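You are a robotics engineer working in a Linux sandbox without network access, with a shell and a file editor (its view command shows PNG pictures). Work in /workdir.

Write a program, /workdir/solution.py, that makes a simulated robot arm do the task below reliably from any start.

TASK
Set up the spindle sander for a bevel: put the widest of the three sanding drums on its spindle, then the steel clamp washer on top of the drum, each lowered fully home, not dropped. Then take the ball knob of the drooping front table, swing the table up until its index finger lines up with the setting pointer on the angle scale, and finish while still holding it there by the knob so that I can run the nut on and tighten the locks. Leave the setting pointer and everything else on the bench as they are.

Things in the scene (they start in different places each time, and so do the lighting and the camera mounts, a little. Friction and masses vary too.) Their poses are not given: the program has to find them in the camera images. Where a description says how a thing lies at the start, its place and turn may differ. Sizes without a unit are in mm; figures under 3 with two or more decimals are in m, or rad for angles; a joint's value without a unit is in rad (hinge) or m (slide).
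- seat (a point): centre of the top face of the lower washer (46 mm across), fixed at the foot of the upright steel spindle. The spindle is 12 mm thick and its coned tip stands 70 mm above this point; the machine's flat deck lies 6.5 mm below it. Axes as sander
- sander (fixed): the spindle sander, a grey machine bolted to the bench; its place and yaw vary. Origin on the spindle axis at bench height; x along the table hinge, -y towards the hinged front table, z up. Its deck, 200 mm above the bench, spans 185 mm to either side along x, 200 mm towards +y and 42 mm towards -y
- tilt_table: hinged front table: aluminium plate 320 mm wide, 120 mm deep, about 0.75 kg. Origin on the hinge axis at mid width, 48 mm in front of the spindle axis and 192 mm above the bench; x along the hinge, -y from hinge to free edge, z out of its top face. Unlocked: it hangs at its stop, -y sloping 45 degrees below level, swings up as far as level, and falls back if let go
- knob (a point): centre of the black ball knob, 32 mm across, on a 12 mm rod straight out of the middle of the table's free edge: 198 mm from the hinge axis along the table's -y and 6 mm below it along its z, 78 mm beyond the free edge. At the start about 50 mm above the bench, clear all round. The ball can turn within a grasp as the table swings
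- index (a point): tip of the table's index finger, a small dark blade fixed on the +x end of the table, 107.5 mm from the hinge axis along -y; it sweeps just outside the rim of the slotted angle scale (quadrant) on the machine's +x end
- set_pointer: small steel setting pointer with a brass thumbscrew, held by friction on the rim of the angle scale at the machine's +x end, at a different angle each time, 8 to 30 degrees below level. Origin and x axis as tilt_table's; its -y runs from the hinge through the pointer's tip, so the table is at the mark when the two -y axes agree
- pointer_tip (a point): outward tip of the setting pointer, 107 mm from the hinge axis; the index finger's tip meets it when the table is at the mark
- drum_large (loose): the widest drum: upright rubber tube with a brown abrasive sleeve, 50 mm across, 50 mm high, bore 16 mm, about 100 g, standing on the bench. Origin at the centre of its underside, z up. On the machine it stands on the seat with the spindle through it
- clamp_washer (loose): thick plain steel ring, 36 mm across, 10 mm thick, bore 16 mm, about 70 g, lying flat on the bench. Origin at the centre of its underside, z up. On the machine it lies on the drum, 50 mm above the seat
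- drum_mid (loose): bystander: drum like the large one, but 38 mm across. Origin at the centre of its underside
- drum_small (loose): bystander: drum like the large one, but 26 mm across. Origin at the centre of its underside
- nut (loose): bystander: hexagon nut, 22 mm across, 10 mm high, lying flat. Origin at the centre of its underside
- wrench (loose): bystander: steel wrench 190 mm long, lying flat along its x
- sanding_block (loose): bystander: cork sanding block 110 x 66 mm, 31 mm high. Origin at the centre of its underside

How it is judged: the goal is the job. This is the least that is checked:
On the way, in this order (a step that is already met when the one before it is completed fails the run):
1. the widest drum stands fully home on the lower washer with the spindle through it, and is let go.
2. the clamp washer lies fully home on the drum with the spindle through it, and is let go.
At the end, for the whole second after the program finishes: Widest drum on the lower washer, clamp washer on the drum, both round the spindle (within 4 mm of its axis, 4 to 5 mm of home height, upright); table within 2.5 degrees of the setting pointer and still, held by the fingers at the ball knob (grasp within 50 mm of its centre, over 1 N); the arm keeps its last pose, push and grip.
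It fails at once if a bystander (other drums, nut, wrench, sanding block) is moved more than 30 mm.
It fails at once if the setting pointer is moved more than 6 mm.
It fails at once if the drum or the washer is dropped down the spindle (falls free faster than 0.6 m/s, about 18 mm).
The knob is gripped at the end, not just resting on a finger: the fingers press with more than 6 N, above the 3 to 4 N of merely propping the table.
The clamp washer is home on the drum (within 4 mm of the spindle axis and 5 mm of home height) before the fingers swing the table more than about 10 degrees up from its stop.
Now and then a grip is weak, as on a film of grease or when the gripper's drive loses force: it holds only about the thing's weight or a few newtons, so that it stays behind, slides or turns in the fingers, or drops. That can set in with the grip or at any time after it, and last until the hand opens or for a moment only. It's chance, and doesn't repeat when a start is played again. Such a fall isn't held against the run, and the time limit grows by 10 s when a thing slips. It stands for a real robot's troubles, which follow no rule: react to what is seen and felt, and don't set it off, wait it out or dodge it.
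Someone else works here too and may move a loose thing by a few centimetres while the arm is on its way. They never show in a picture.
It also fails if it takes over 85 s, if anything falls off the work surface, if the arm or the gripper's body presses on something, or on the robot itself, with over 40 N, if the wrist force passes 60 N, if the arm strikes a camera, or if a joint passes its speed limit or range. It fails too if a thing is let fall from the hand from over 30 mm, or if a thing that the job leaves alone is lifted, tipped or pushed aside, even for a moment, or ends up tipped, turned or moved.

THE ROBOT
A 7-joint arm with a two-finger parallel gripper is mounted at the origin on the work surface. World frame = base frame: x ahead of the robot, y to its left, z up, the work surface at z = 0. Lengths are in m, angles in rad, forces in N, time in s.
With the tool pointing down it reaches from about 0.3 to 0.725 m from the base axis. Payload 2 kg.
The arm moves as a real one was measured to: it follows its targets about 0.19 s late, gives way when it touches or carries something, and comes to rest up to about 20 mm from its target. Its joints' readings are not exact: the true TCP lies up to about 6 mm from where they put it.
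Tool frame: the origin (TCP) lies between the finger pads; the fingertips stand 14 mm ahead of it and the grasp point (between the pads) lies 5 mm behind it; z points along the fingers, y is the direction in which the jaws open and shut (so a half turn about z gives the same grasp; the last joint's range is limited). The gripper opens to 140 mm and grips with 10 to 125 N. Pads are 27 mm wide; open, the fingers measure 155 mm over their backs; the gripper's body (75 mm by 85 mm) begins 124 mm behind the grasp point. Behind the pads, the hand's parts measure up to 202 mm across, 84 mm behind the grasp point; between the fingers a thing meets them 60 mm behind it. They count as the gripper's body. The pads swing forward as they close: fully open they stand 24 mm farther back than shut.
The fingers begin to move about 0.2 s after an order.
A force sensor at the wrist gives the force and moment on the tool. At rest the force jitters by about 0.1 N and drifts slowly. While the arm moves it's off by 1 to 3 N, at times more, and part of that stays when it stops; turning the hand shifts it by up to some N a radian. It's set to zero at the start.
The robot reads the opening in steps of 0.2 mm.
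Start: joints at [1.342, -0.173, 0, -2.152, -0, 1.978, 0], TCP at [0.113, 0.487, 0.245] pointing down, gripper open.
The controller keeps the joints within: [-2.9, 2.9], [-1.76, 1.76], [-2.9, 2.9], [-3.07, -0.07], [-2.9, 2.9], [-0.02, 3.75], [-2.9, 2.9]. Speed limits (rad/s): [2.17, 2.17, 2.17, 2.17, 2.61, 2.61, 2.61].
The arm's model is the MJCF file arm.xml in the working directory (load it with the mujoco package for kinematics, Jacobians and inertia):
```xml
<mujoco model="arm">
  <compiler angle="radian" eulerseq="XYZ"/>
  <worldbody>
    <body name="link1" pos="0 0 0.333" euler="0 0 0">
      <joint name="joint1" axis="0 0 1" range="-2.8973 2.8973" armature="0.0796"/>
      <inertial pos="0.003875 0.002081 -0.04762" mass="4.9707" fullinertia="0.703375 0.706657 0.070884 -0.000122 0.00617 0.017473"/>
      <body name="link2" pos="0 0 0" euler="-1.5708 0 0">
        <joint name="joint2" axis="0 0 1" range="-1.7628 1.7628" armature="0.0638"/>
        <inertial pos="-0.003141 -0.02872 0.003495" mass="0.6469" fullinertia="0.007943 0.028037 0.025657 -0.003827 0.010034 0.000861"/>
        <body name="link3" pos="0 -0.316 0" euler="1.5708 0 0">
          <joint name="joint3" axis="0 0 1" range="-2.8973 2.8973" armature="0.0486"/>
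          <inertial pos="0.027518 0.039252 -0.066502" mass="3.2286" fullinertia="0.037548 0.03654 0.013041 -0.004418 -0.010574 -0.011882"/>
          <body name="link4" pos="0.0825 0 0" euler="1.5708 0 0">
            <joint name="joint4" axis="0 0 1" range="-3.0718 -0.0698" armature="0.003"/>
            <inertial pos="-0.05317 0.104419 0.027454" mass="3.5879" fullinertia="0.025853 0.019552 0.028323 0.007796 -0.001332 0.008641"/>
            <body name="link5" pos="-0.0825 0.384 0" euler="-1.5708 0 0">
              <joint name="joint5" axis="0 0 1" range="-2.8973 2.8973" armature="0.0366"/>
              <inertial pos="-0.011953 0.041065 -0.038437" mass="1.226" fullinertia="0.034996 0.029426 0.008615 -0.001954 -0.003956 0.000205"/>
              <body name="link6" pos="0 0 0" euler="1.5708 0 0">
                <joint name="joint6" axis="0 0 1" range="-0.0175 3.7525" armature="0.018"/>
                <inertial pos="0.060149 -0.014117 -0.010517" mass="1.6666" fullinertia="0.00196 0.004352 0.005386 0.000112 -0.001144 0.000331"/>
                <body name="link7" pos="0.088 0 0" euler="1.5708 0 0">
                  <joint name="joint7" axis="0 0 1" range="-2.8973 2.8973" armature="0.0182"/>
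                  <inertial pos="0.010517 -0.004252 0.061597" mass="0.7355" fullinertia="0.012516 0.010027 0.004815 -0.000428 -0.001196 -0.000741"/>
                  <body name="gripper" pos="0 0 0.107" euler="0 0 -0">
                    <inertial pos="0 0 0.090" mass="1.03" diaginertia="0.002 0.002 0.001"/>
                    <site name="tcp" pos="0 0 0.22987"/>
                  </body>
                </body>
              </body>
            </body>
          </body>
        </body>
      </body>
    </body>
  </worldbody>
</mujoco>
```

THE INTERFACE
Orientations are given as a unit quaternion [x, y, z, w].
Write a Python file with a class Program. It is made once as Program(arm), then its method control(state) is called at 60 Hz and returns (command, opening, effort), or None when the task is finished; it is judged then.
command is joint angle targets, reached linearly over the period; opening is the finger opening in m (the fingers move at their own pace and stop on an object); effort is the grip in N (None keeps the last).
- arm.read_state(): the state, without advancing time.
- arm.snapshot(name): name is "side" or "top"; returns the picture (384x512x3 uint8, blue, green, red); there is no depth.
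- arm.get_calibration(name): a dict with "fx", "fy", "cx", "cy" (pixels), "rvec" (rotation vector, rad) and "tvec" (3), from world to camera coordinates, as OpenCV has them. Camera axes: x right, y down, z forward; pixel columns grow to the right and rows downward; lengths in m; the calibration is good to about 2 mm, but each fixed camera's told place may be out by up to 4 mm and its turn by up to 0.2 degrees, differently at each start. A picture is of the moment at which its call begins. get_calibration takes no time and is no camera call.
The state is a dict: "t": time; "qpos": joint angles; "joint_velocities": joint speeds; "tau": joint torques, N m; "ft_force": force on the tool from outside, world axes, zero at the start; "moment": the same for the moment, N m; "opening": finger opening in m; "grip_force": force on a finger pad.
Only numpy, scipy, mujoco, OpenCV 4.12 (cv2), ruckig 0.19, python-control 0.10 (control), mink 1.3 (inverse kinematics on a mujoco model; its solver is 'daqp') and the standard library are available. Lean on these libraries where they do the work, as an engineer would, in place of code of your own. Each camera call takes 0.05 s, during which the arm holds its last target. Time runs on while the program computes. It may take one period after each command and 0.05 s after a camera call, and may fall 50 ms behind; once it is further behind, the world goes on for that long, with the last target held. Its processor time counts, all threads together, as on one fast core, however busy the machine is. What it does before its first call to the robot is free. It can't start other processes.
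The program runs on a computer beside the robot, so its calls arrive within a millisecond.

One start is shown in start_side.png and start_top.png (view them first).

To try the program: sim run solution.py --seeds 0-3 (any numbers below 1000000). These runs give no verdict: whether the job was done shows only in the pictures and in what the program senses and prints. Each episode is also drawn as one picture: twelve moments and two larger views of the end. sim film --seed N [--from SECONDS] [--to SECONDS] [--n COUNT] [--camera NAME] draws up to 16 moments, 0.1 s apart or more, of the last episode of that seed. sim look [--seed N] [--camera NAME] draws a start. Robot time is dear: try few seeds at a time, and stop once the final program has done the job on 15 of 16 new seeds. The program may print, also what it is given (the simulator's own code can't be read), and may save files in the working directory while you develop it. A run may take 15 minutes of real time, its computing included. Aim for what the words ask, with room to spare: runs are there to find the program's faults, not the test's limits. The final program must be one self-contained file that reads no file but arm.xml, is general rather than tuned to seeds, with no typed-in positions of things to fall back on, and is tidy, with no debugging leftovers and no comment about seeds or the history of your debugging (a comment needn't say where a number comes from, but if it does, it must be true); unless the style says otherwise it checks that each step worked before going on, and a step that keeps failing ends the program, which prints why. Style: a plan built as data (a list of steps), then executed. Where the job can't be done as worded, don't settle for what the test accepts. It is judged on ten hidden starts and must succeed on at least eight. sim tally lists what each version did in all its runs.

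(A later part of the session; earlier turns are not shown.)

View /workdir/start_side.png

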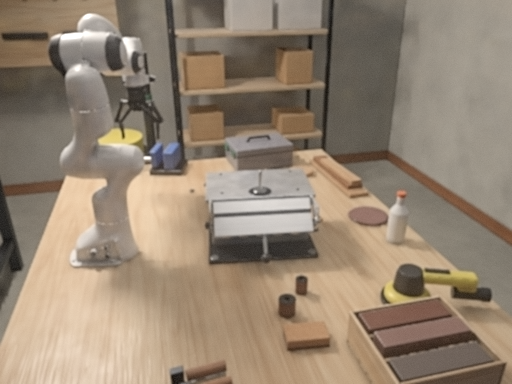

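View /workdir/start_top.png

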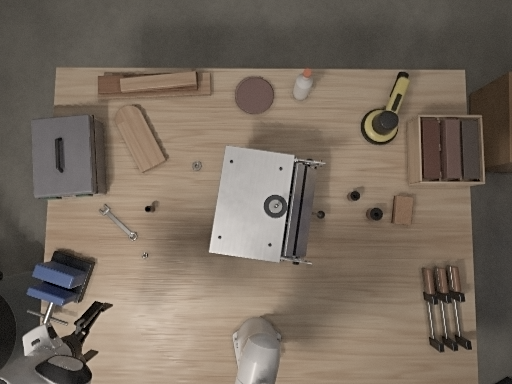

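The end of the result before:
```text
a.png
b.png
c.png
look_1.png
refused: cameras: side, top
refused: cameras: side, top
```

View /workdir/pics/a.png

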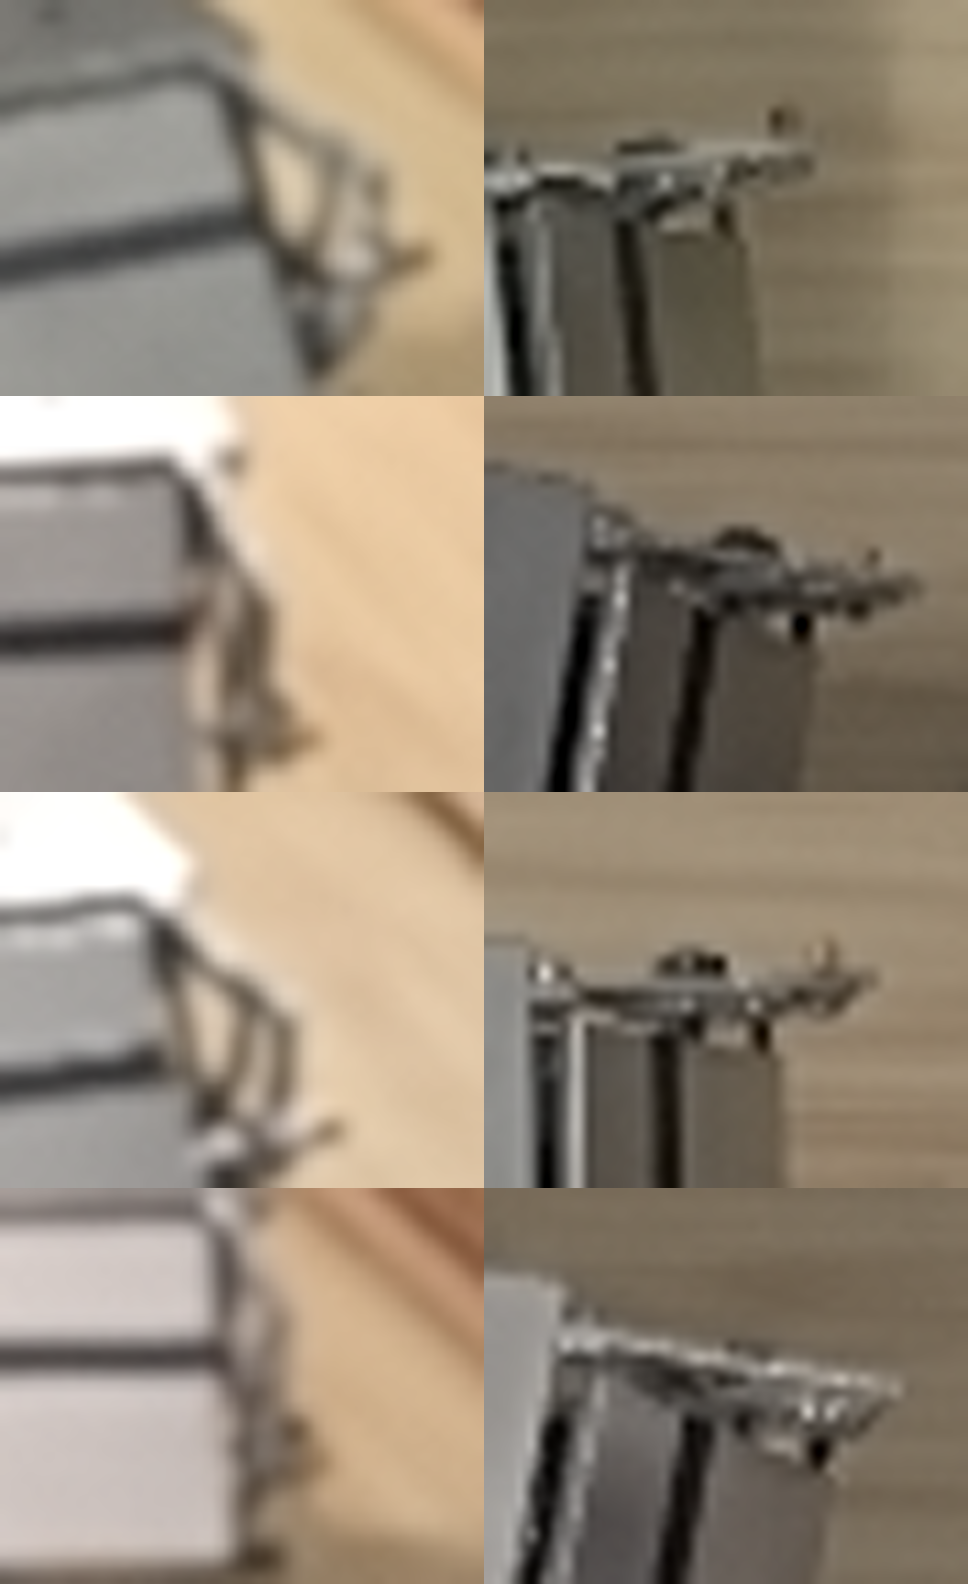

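```bash
cd /workdir; sed -i 's/range(4)/range(8)/; s/k=len(glob.*/k=int(abs(d["top_cal"]["tvec"][0])*1e8)/; s/print(k,.*/print(k)/; s#data/g{k}#data/h{k}#' grab.py; sim run grab.py --seeds 4-27 > log.txt; python - <<'E'
import re,os
t=open('log.txt').read()
for s,k in re.findall(r'seed (\d+):.*?printed:\s+(\d+)',t,re.S): os.rename(f'data/h{k}.pkl',f'data/g{s}.pkl')
for a,b in ((3,0),(0,1),(1,2),(2,3)): os.rename(f'data/g{a}.pkl',f'data/t{b}.pkl')
for b in range(4): os.rename(f'data/t{b}.pkl',f'data/g{b}.pkl')
from v import *
ims=[load(k)['top'][0][90:310,80:440] for k in range(4,28)]
cv2.imwrite('pics/a.png',np.vstack([np.hstack(ims[i:i+4]) for i in range(0,24,4)]))
ims=[load(k)['side'][0][140:360,150:390] for k in range(4,28)]
cv2.imwrite('pics/b.png',np.vstack([np.hstack(ims[i:i+6]) for i in range(0,24,6)]))
E
ls data
```

View /workdir/pics/a.png

View /workdir/pics/b.png

```text
g0.pkl
g1.pkl
g10.pkl
g11.pkl
g12.pkl
g13.pkl
g14.pkl
g15.pkl
g16.pkl
g17.pkl
g18.pkl
g19.pkl
g2.pkl
g20.pkl
g21.pkl
g22.pkl
g23.pkl
g24.pkl
g25.pkl
g26.pkl
g27.pkl
g3.pkl
g4.pkl
g5.pkl
g6.pkl
g7.pkl
g8.pkl
g9.pkl
```

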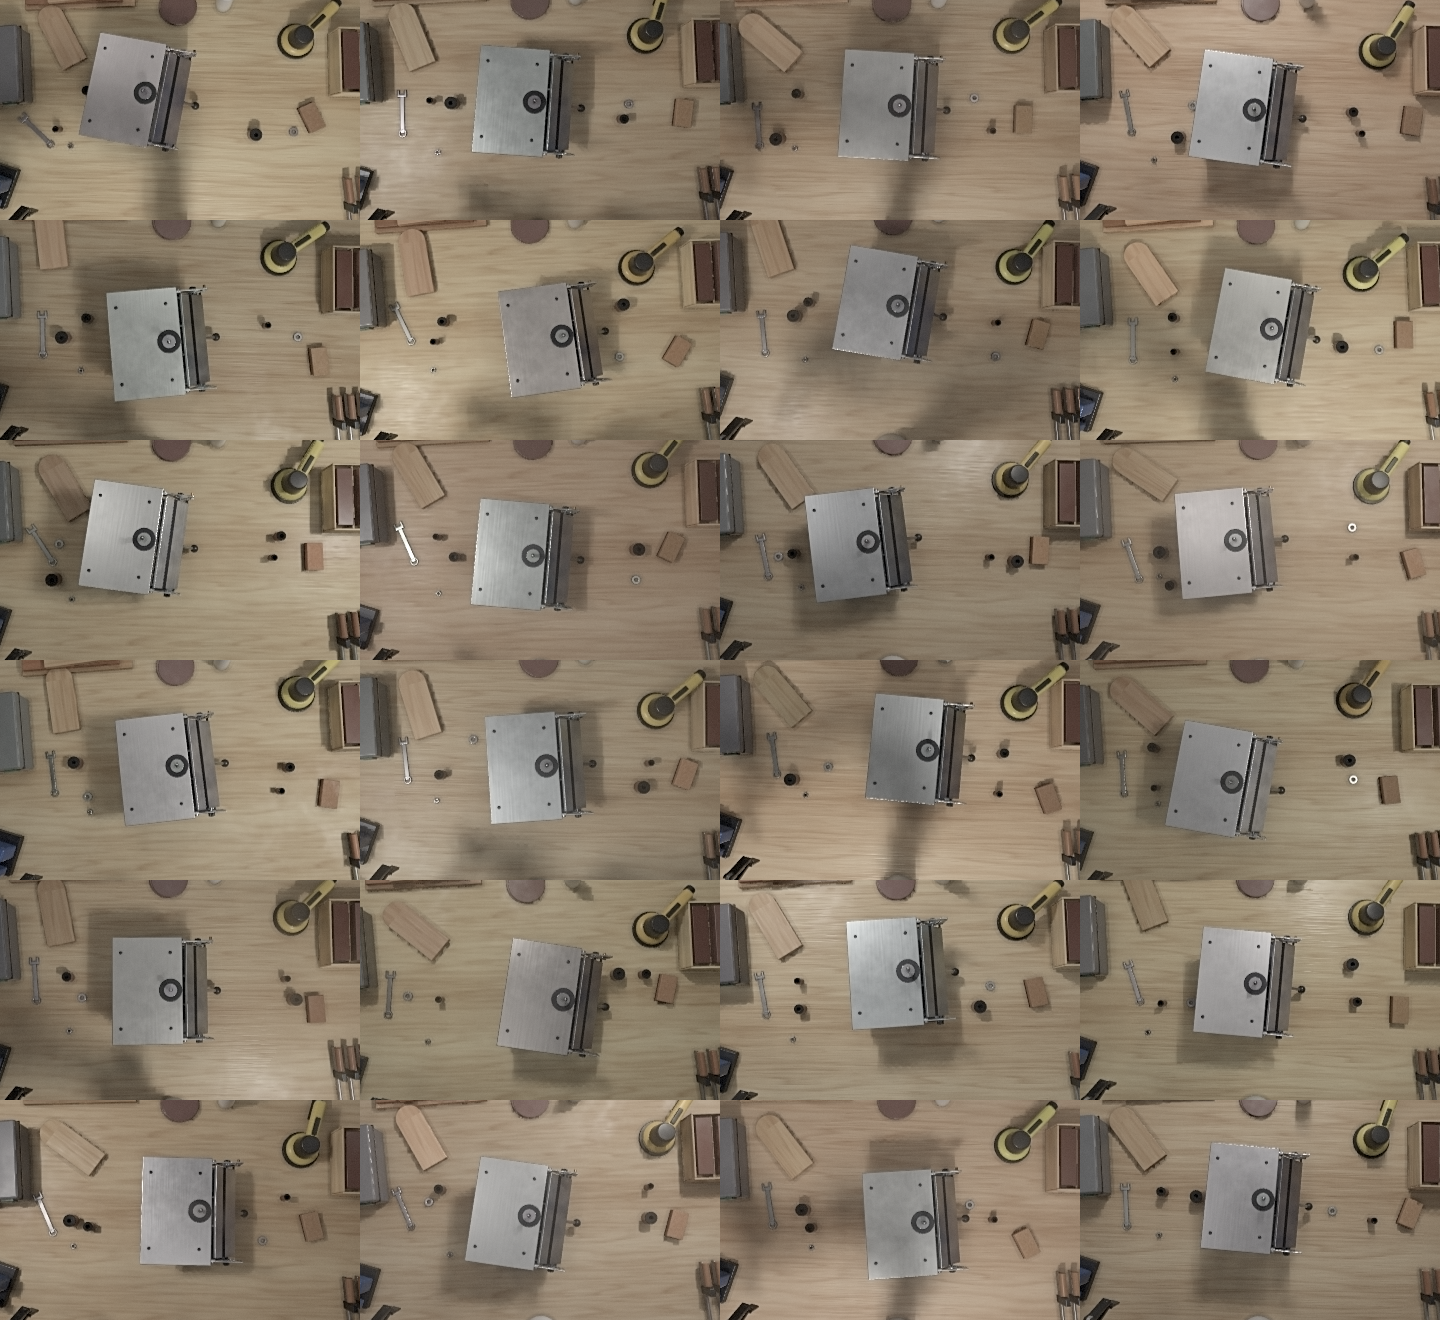

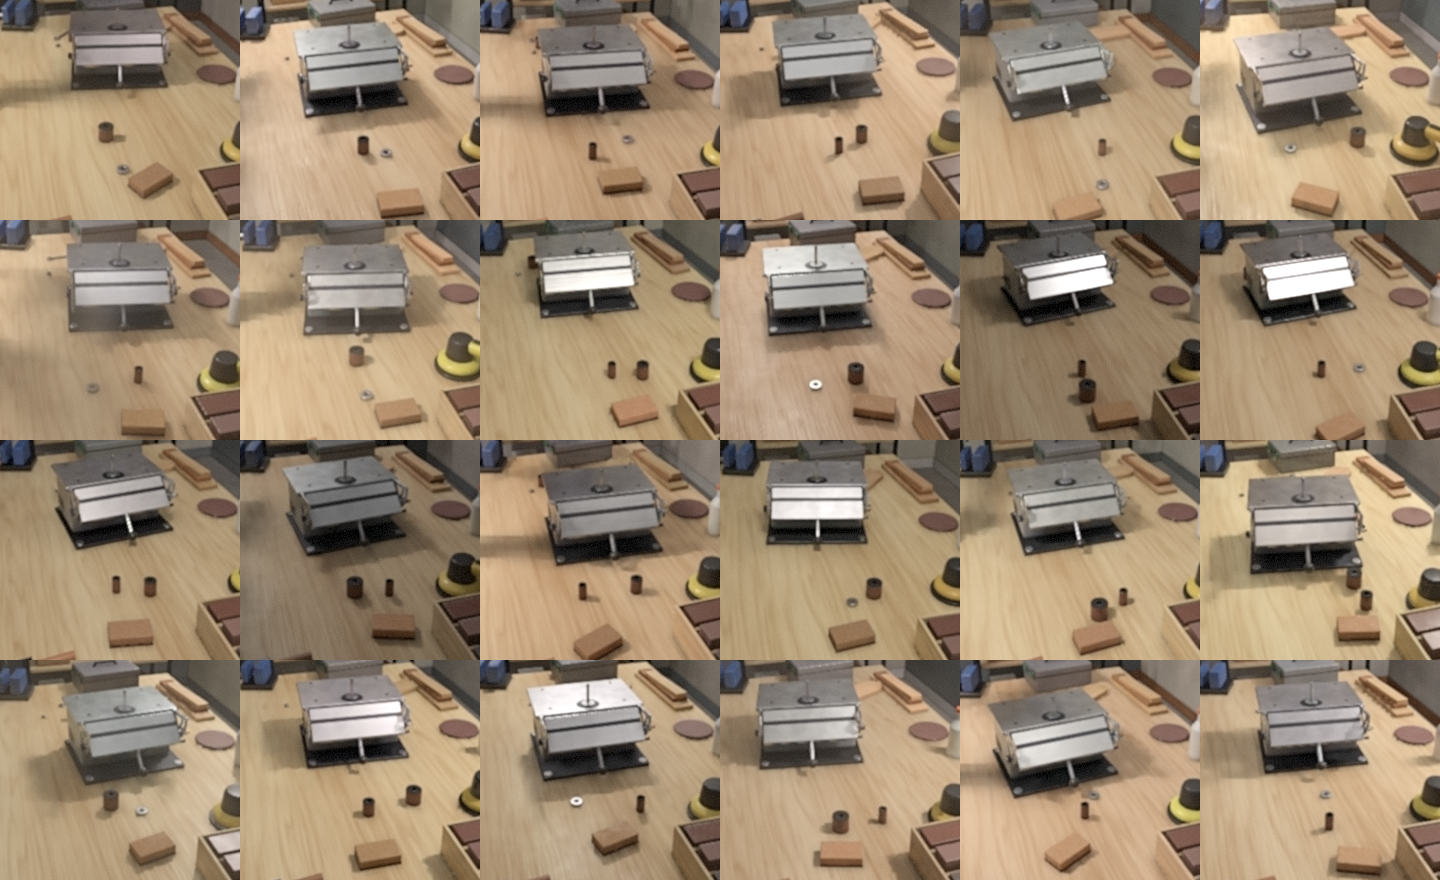

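```bash
cd /workdir; cat > p1.py <<'E'
from v import *
from scipy.optimize import least_squares
from scipy.ndimage import map_coordinates
class Cam:
    def __init__(s,c):
        s.R=cv2.Rodrigues(np.array(c['rvec']))[0];s.t=np.array(c['tvec']);s.f=np.array([c['fx'],c['fy']]);s.c=np.array([c['cx'],c['cy']]);s.pos=-s.R.T@s.t
    def px(s,P):
        X=np.asarray(P)@s.R.T+s.t;return X[...,:2]/X[...,2:]*s.f+s.c
def samp(im,uv): 
    uv=uv.astype('f4');return cv2.remap(im,uv[...,0],uv[...,1],cv2.INTER_CUBIC,borderMode=cv2.BORDER_REPLICATE)
def tf(p,P):
    c,s=np.cos(p[2]),np.sin(p[2]);return np.asarray(P)@np.array([[c,s,0],[-s,c,0],[0,0,1]])+[p[0],p[1],0]
def grid(xs,ys,z):
    X,Y=np.meshgrid(xs,ys,indexing='ij');return np.stack([X,Y,0*X+z],-1)
def coarse(im,cam):
    g=np.log(im.mean(2)+10);xs=np.arange(.25,.8,.002);ys=np.arange(-.3,.3,.002)
    r=samp(g,cam.px(grid(xs,ys,.2)))
    u=np.arange(-25,26)*.002;rr=np.hypot(*np.meshgrid(u,u));T=1-((rr>.023)&(rr<.04)).astype('f4')
    m=cv2.matchTemplate(r,T,cv2.TM_CCOEFF_NORMED);i,j=np.unravel_index(m.argmax(),m.shape)
    x,y=xs[i+25],ys[j+25]
    best=[]
    for yaw in np.radians(np.arange(-45,45,.5)):
        p=(x,y,yaw);t=np.linspace(0,1,30)[:,None];sc=0
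        for a,b,n in(((-.185,-.03),(-.185,.2),(1,0)),((.185,-.03),(.185,.2),(1,0)),((-.185,.2),(.185,.2),(0,1))):
            P=np.c_[np.array(a)*(1-t)+np.array(b)*t,np.full(30,.2)];n=np.r_[n,0]*.004
            sc+=np.linalg.norm(samp(im,cam.px(tf(p,P+n))[None])-samp(im,cam.px(tf(p,P-n))[None]),axis=-1).mean()
        best.append((sc,yaw))
    return np.array([x,y,max(best)[1]]),m.max()
if __name__=='__main__':
    acc=[];poses={}
    for k in range(28):
        d=load(k);im=np.mean(d['top'],0).astype('f4');cam=Cam(d['top_cal'])
        p,sc=coarse(im,cam);print(k,p[:2].round(3),np.degrees(p[2]).round(1),round(sc,2));poses[k]=p
        acc.append(samp(im,cam.px(tf(p,grid(np.arange(.25,-.25,-.0005),np.arange(.25,-.25,-.0005),.2)))))
    cv2.imwrite('pics/a.png',np.mean(acc,0)*1.3);pickle.dump(poses,open('data/poses.pk','wb'))
E
python p1.py
```

View /workdir/pics/a.png

```text
0 [0.582 0.066] -10.0 0.62
1 [ 0.53 -0.06] 4.5 0.39
2 [ 0.498 -0.084] -8.5 0.6
3 [ 0.484 -0.09 ] 2.5 0.52
4 [0.568 0.124] -10.0 0.84
5 [0.524 0.01 ] -6.0 0.54
6 [ 0.526 -0.014] -2.5 0.65
7 [0.502 0.028] -7.0 0.47
8 [0.466 0.018] 6.5 0.6
9 [ 0.49  -0.082] 6.0 0.51
10 [ 0.57  -0.008] -7.5 0.6
11 [ 0.508 -0.034] -10.5 0.52
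12 [0.544 0.112] -7.0 0.74
13 [0.484 0.022] -4.5 0.57
14 [0.512 0.098] 9.0 0.56
15 [0.526 0.096] 7.0 0.62
16 [0.53  0.014] 7.0 0.54
17 [ 0.51  -0.008] 5.0 0.59
18 [ 0.556 -0.088] -3.5 0.51
19 [0.474 0.082] -11.5 0.66
20 [0.494 0.018] 1.0 0.53
21 [ 0.484 -0.094] -10.5 0.55
22 [ 0.566 -0.014] 3.5 0.44
23 [0.514 0.016] -4.0 0.48
24 [ 0.504 -0.052] 1.0 0.63
25 [0.466 0.03 ] -11.0 0.67
26 [ 0.456 -0.078] 5.0 0.62
27 [ 0.526 -0.006] -4.5 0.53
[ WARN:0@11.650] global loadsave.cpp:1063 imwrite_ Unsupported depth image for selected encoder is fallbacked to CV_8U.
```

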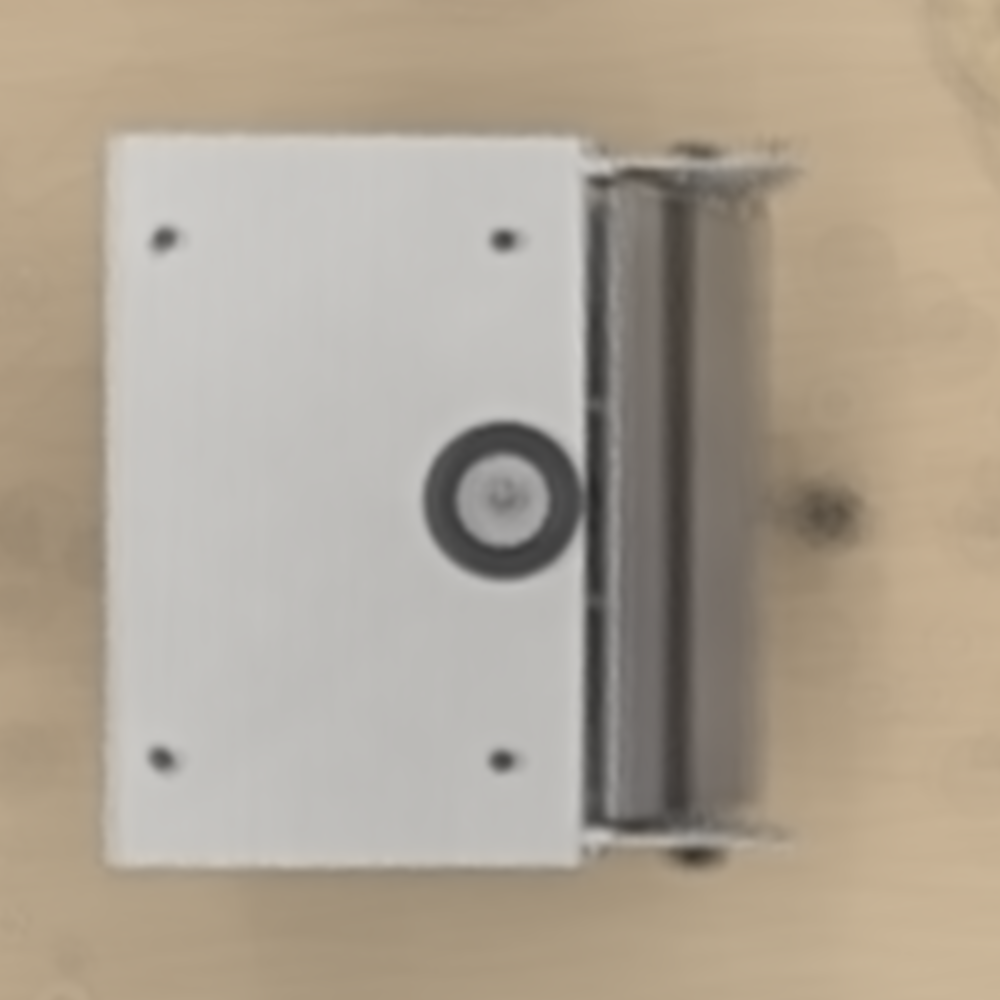

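```bash
cd /workdir; cat > p2.py <<'E'
from p1 import *
def seg(a,b,n,N):
    t=np.linspace(0,1,N)[:,None];return np.array(a)*(1-t)+np.array(b)*t,np.tile(n,(N,1)).astype(float)
def offs(im,cam,P,Nn,w,sign=0):
    s=np.arange(-w,w+1e-9,.0005)
    pr=samp(im,cam.px(P[:,None]+Nn[:,None]*s[None,:,None]))
    if pr.ndim==2: pr=pr[...,None]
    g=np.gradient(cv2.GaussianBlur(pr,(0,0),1.5,sigmaY=.01).reshape(pr.shape),axis=1)
    g=np.linalg.norm(g,axis=2) if sign==0 else sign*g.mean(2)
    i=g[:,1:-1].argmax(1)+1;r=np.arange(len(P));a,b,c=g[r,i-1],g[r,i],g[r,i+1]
    return s[i]+.0005*np.clip(.5*(a-c)/(a-2*b+c-1e-9),-1,1),b
def fit(im,cam,p):
    th=np.radians(np.arange(-45,226,6));n=np.c_[np.cos(th),np.sin(th),0*th]
    E=[(n*.04+[0,0,.2],n),seg((-.185,-.03,.2),(-.185,.19,.2),(-1,0,0),40),seg((.185,-.03,.2),(.185,.19,.2),(1,0,0),40),seg((-.175,.2,.2),(.175,.2,.2),(0,1,0),60),seg((-.15,-.042,.2),(.15,-.042,.2),(0,-1,0),60)]
    P=np.vstack([e[0] for e in E]);N=np.vstack([e[1] for e in E]);gi=np.concatenate([[i]*len(e[0]) for i,e in enumerate(E)])
    for w in(.008,.005,.005):
        W=tf(p,P);Nw=tf((0,0,p[2]),N);o,b=offs(im,cam,W,Nw,w);Q=W+Nw*o[:,None]
        r=least_squares(lambda q:(((Q-tf(q,P*[1+q[3],1+q[3],1]))*Nw).sum(1)*1e3)[gi<4],np.r_[p[:3],0],loss='soft_l1',f_scale=.5);p=r.x
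    res=((Q-tf(p,P*[1+p[3],1+p[3],1]))*Nw).sum(1)*1e3
    return p,[np.median(res[gi==i]).round(1) for i in range(5)]
def tab(P,a=np.pi/4):
    P=np.asarray(P,float);c,s=np.cos(a),np.sin(a)
    return P@np.array([[1,0,0],[0,c,s],[0,-s,c]])+[0,-.048,.192]
if __name__=='__main__':
    poses=pickle.load(open('data/poses.pk','rb'));out={};A=[];B=[]
    for k in range(28):
        d=load(k);im=np.mean(d['top'],0).astype('f4');cam=Cam(d['top_cal'])
        p,res=fit(im,cam,poses[k]);print(k,p[:2].round(4),np.degrees(p[2]).round(1),p[3].round(4),res);out[k]=p
        G=tf(p,tab(grid(np.arange(-.22,.24,.0005),np.arange(.04,-.16,-.0005),.008).transpose(1,0,2)))
        A.append(samp(im,cam.px(G)))
        B.append(samp(np.mean(d['side'],0).astype('f4'),Cam(d['side_cal']).px(G)))
    cv2.imwrite('pics/a.png',np.vstack([np.mean(A,0)*1.5,np.mean(B,0),B[5],B[9]]).clip(0,255).astype('u1'));pickle.dump(out,open('data/poses2.pk','wb'))
E
python p2.py | sed 's/np.float64//g'
```

View /workdir/pics/a.png

```text
0 [0.58   0.0641] -10.8 -0.0099 [(-0.1), (0.0), (-0.3), (0.2), (0.8)]
1 [ 0.53   -0.0697] 4.6 -0.0075 [(-0.3), (0.5), (-0.6), (-0.0), (-0.2)]
2 [ 0.4973 -0.0858] -9.3 0.0002 [(0.1), (0.5), (0.1), (-0.4), (-2.2)]
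3 [ 0.4831 -0.0901] 2.4 -0.0092 [(-0.0), (0.0), (-0.2), (0.1), (0.0)]
4 [0.5666 0.1235] -10.0 -0.0101 [(0.1), (0.7), (-0.4), (-0.1), (-0.6)]
5 [0.5241 0.0092] -5.1 -0.0141 [(-0.2), (-0.1), (-0.1), (0.2), (0.3)]
6 [ 0.5263 -0.0164] -2.5 -0.0085 [(0.4), (0.6), (0.1), (-0.2), (-1.2)]
7 [0.502  0.0248] -6.3 -0.0102 [(0.1), (0.1), (0.4), (-0.2), (-0.8)]
8 [0.466  0.0174] 6.6 -0.0093 [(-0.3), (-0.0), (-0.0), (0.1), (0.3)]
9 [ 0.4887 -0.082 ] 5.8 -0.0092 [(-0.2), (-0.3), (-0.2), (0.4), (0.0)]
10 [ 0.5693 -0.0096] -7.8 -0.0097 [(0.0), (0.2), (-0.2), (0.2), (-0.4)]
11 [ 0.5075 -0.0347] -10.6 -0.0085 [(-0.1), (0.3), (-0.1), (-0.1), (-0.3)]
12 [0.5423 0.1111] -7.3 -0.0137 [(-0.2), (-0.0), (-0.3), (0.1), (0.9)]
13 [0.4844 0.0216] -5.4 -0.0143 [(-0.1), (-0.4), (-0.2), (0.4), (1.5)]
14 [0.5111 0.0967] 8.3 -0.0132 [(0.1), (0.1), (-0.2), (-0.0), (0.9)]
15 [0.5255 0.0939] 6.4 -0.0127 [(0.2), (0.2), (-0.3), (-0.1), (0.5)]
16 [0.5294 0.0122] 5.2 -0.0145 [(-0.0), (-0.2), (-0.1), (0.1), (0.9)]
17 [ 0.5104 -0.0078] 5.1 -0.0139 [(-0.2), (-0.3), (-0.2), (0.3), (0.4)]
18 [ 0.5551 -0.0885] -4.3 -0.0107 [(-0.1), (0.5), (-0.4), (0.2), (-0.2)]
19 [0.4726 0.0811] -9.9 -0.0165 [(0.1), (-0.2), (-0.1), (0.0), (1.7)]
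20 [0.4941 0.011 ] 0.6 -0.0114 [(0.2), (0.5), (0.0), (-0.2), (-0.0)]
21 [ 0.4842 -0.0948] -9.4 -0.0117 [(0.3), (-0.1), (0.1), (0.0), (-0.7)]
22 [ 0.5654 -0.0225] 3.0 -0.0088 [(-0.1), (0.1), (-0.4), (0.2), (0.7)]
23 [0.5126 0.0089] -4.1 -0.0117 [(-0.3), (-0.2), (-0.1), (0.1), (0.4)]
24 [ 0.5042 -0.0496] 0.2 -0.015 [(-0.4), (-0.2), (-0.4), (0.4), (0.7)]
25 [0.4654 0.0291] -9.5 -0.0158 [(-0.1), (0.1), (-0.2), (0.0), (0.2)]
26 [ 0.4554 -0.0785] 5.0 -0.0127 [(0.3), (0.3), (-0.2), (-0.1), (-0.6)]
27 [ 0.526  -0.0063] -4.2 -0.0085 [(-0.1), (0.1), (0.5), (-0.1), (-0.8)]
```

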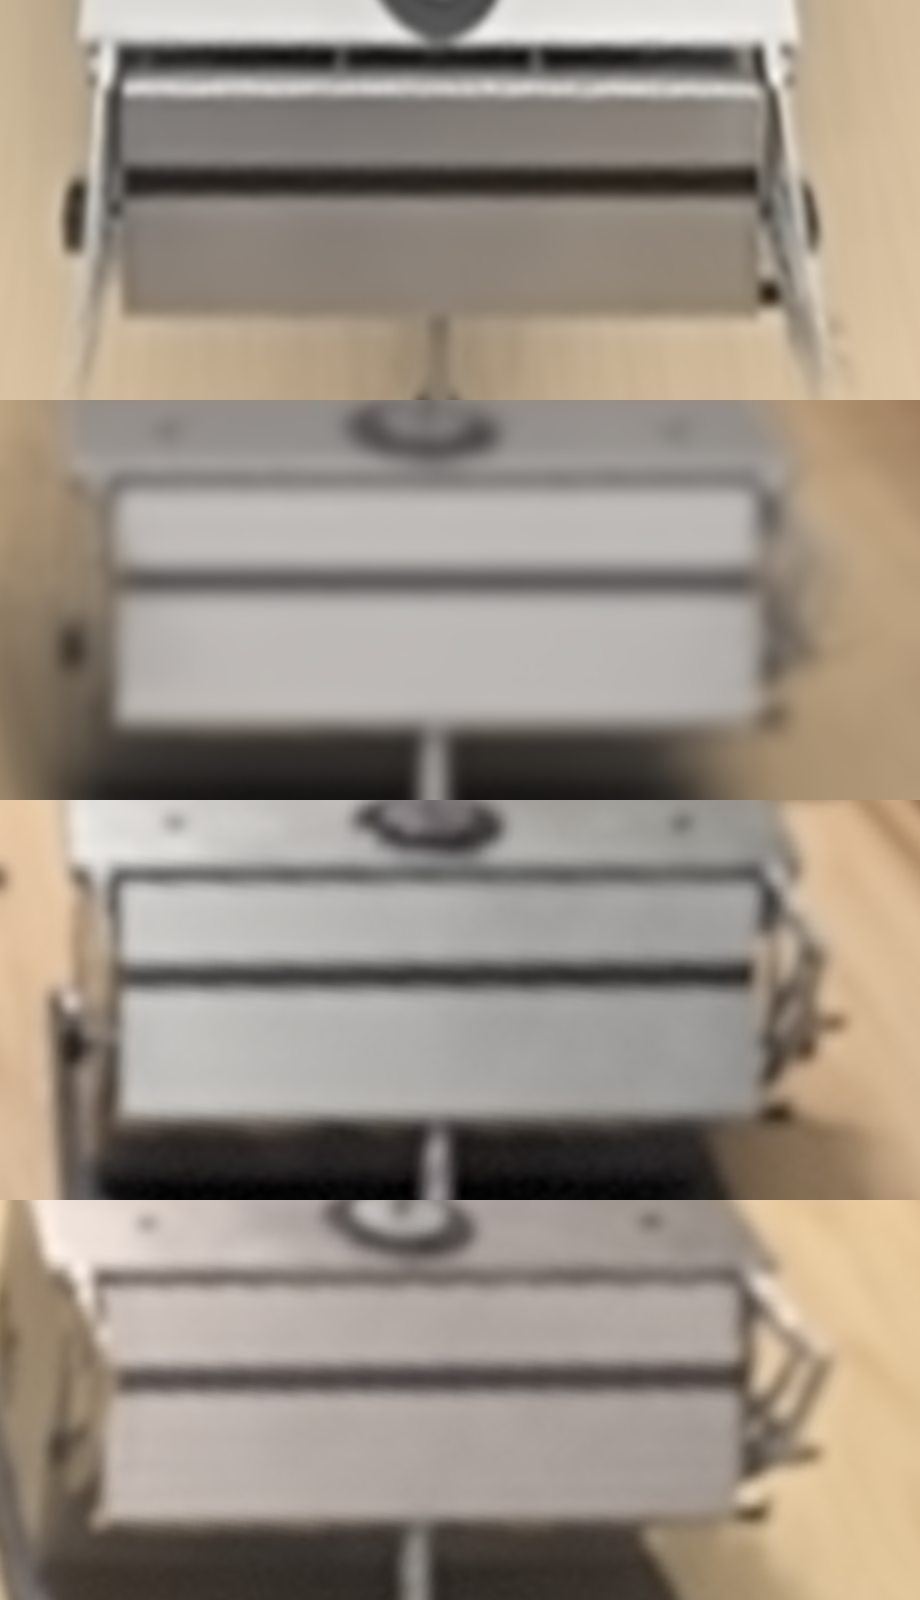

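```bash
cd /workdir; cat > p3.py <<'E'
from p2 import *
def align(im,cam,p):
    g=im.mean(2).astype('f4');xs=np.linspace(-.14,.14,57);ys=np.arange(-.075,-.025,.0005)
    th=np.radians(np.arange(0,360,6));n=np.c_[np.cos(th),np.sin(th),0*th]
    out=[]
    for it in range(2):
        pr=samp(g,cam.px(tf(p,tab(grid(xs,ys,.008)))))
        pr=cv2.GaussianBlur(pr,(0,0),4,sigmaY=1.5);i=pr[:,5:-5].argmin(1)+5;r=np.arange(len(xs));a,b,c=pr[r,i-1],pr[r,i],pr[r,i+1]
        y=ys[i]+.00025*(a-c)/(a-2*b+c)
        k=np.polyfit(xs,y,1)
        at=lambda y:cam.px(tf(p,tab([.16,y,.008])))
        dv=(at(np.polyval(k,.16))-at(-.051))[1];cam.c=cam.c+[0,dv]
        ring=cam.px(tf(p,n*.032+[0,0,.2]));out_=cam.px(tf(p,n*.048+[0,0,.2]));m=abs(n[:,0])>.8
        du=np.arange(-4,4,.1);sh=np.stack([du,0*du],-1)[:,None]
        sc=samp(g,out_[m]+sh).mean(1)-samp(g,ring[m]+sh).mean(1);cam.c=cam.c+[du[sc.argmax()],0]
        out+=[du[sc.argmax()].round(1),dv.round(2),np.degrees(k[0]).round(2)]
    return out
def cyl(xs,th,r):
    X,T=np.meshgrid(xs,np.radians(th));return np.stack([X,-.048-r*np.cos(T),.192-r*np.sin(T)],-1)
if __name__=='__main__':
    poses=pickle.load(open('data/poses2.pk','rb'));A=[];B=[];cs={}
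    for k in range(28):
        d=load(k);im=np.mean(d['side'],0).astype('f4');cam=Cam(d['side_cal']);p=poses[k]
        print(k,*align(im,cam,p));cs[k]=cam.c
        a=samp(im,cam.px(tf(p,cyl(np.arange(.14,.24,.0005),np.arange(-10,55,.2),.095))))
        a=(a*190/np.percentile(a,80)).clip(0,255).astype('u1');cv2.putText(a,str(k),(150,20),0,.6,(255,0,0),2)
        for t in(0,8,30,45): cv2.line(a,(185,(t+10)*5),(200,(t+10)*5),(0,0,255))
        A.append(a)
    pickle.dump(cs,open('data/cs.pk','wb'))
    cv2.imwrite('pics/a.png',np.vstack([np.hstack(A[i:i+7]) for i in range(0,28,7)]))
E
python p3.py | sed 's/np.float64//g'
```

View /workdir/pics/a.png

```text
0 -0.5 0.34 -0.26 0.0 0.0 -0.25
1 3.0 2.08 -0.31 -0.2 -0.42 -0.2
2 -1.1 -1.07 0.29 0.0 0.06 0.25
3 0.4 1.22 -0.52 0.0 -0.01 -0.48
4 -0.1 -0.52 0.1 0.1 0.01 0.09
5 0.1 -0.98 0.15 0.0 -0.03 0.12
6 0.8 -0.85 -0.08 0.0 -0.06 -0.1
7 -1.1 -0.78 -0.0 0.1 0.08 -0.02
8 0.2 0.96 -0.12 0.0 0.01 -0.08
9 -2.7 -0.76 0.3 0.3 0.37 0.25
10 -0.4 -1.55 -0.22 0.0 0.0 -0.24
11 1.1 -1.37 -0.07 0.0 -0.02 -0.09
12 -2.2 -0.49 0.08 0.0 0.15 0.09
13 -1.0 0.09 -0.17 0.0 0.07 -0.18
14 0.6 0.7 0.06 0.0 -0.06 0.1
15 0.7 0.5 -0.19 -0.1 -0.08 -0.16
16 -0.1 -0.77 0.29 -0.1 -0.02 0.25
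17 1.2 0.41 0.04 -0.1 -0.17 0.06
18 0.1 -1.62 0.12 0.0 -0.05 0.09
19 -0.6 -0.32 -0.06 0.0 -0.0 -0.06
20 0.2 0.41 0.05 0.0 -0.01 0.06
21 -1.1 1.46 -0.13 0.0 0.07 -0.12
22 0.0 -0.52 -0.04 0.0 -0.02 -0.06
23 -1.8 0.22 -0.03 0.1 0.14 0.0
24 1.4 2.16 0.26 -0.1 -0.11 0.33
25 1.4 -1.41 -0.04 0.0 -0.08 -0.06
26 1.2 -0.33 0.03 -0.1 -0.24 0.02
27 -1.7 0.11 -0.02 0.0 0.14 -0.03
```

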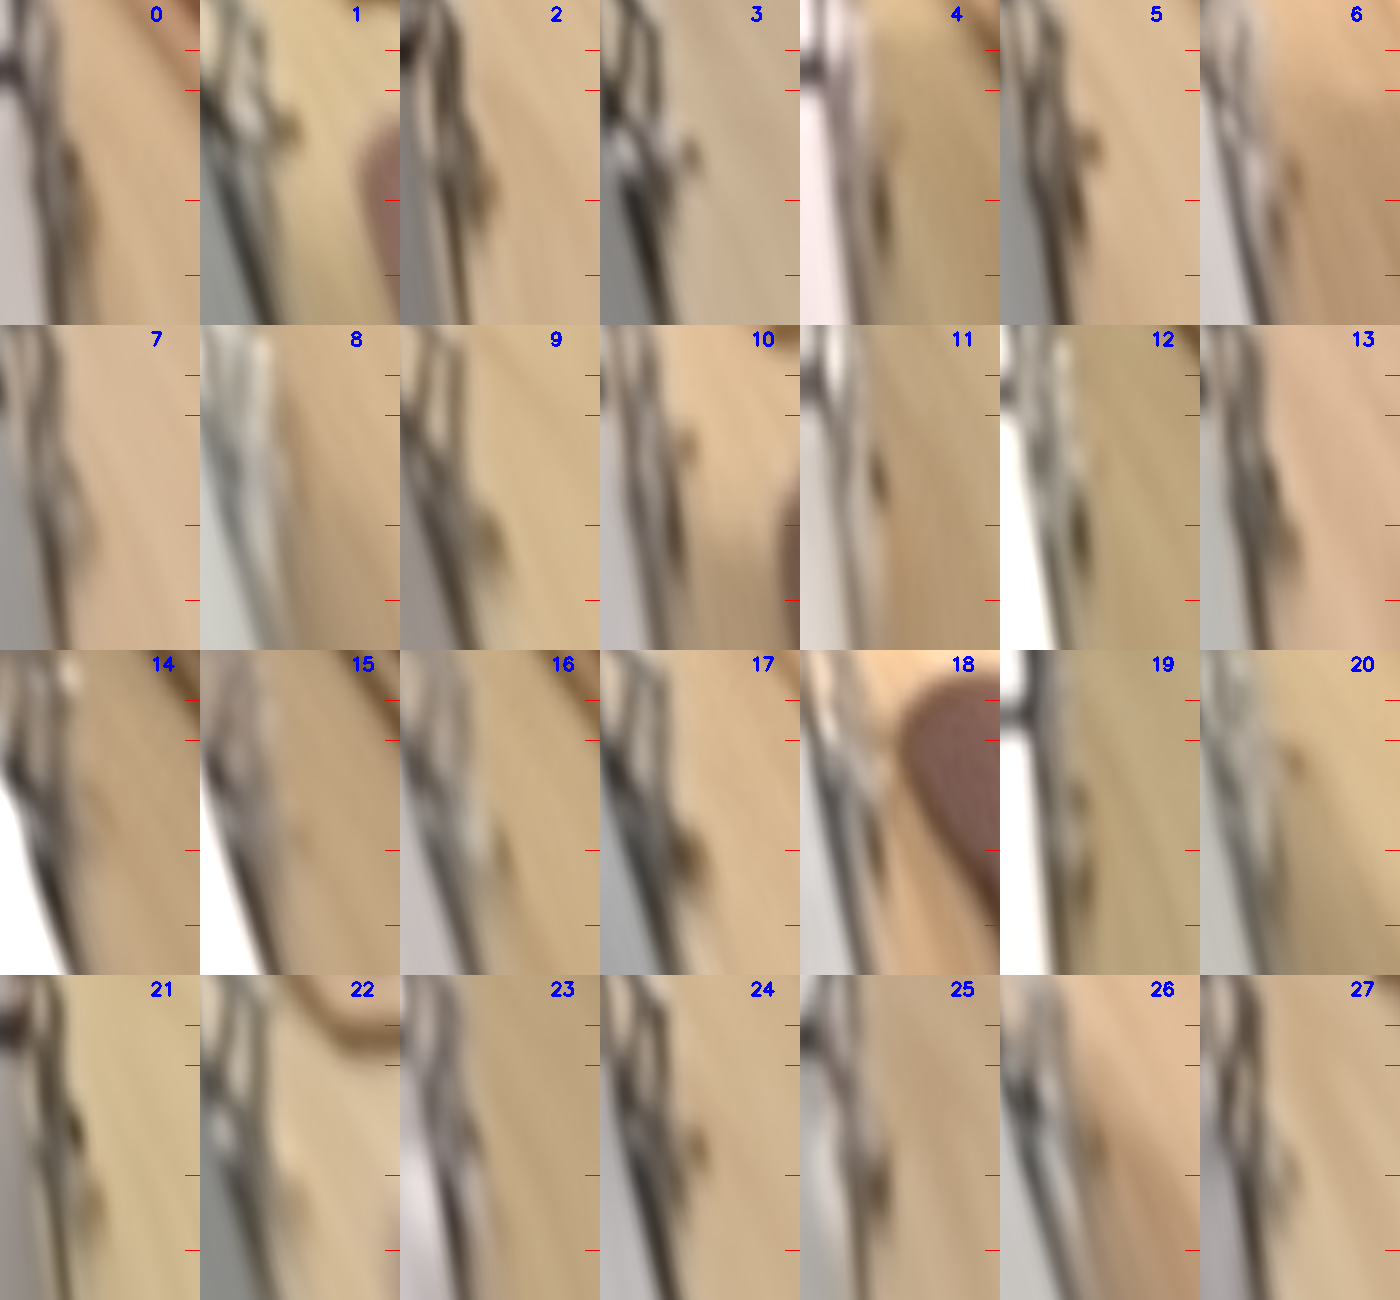

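```bash
cd /workdir; cat > p4.py <<'E'
from p3 import *
import sys
poses=pickle.load(open('data/poses2.pk','rb'));cs=pickle.load(open('data/cs.pk','rb'));A=[]
for k in map(int,sys.argv[1:]):
    d=load(k);im=np.mean(d['side'],0).astype('f4');cam=Cam(d['side_cal']);p=poses[k];cam.c=cs[k]
    u,v=cam.px(tf(p,cyl([.18],[20],.095)))[0,0].round().astype(int)
    c=im[v-18:v+14,u-12:u+12];c=c*200/np.percentile(c,85)
    y=np.log(c[...,0]/c[...,2]);y=(y-np.median(y[:,-6:]))*500+100
    z=np.log(c[...,1]);z=(z-np.median(z[:,-6:]))*300+150
    t=np.mean(d['top'],0).astype('f4');u,v=Cam(d['top_cal']).px(tf(p,cyl([.18],[20],.095)))[0,0].round().astype(int)
    t=np.rot90(t[v-12:v+12,u-22:u+10],-1);t=t*170/np.percentile(t,85)
    a=np.hstack([c,np.dstack([y]*3),np.dstack([z]*3),t]).clip(0,255).astype('u1');a=cv2.resize(a,None,fx=8,fy=8,interpolation=cv2.INTER_LANCZOS4)
    cv2.putText(a,str(k),(150,20),0,.6,(255,0,0),2);A.append(a)
cv2.imwrite('pics/a.png',np.vstack([np.hstack(A[i:i+2]) for i in range(0,len(A),2)]))
E
python p4.py 3 9 5 17 8 11 12 14 15 23 22 4
```

View /workdir/pics/a.png

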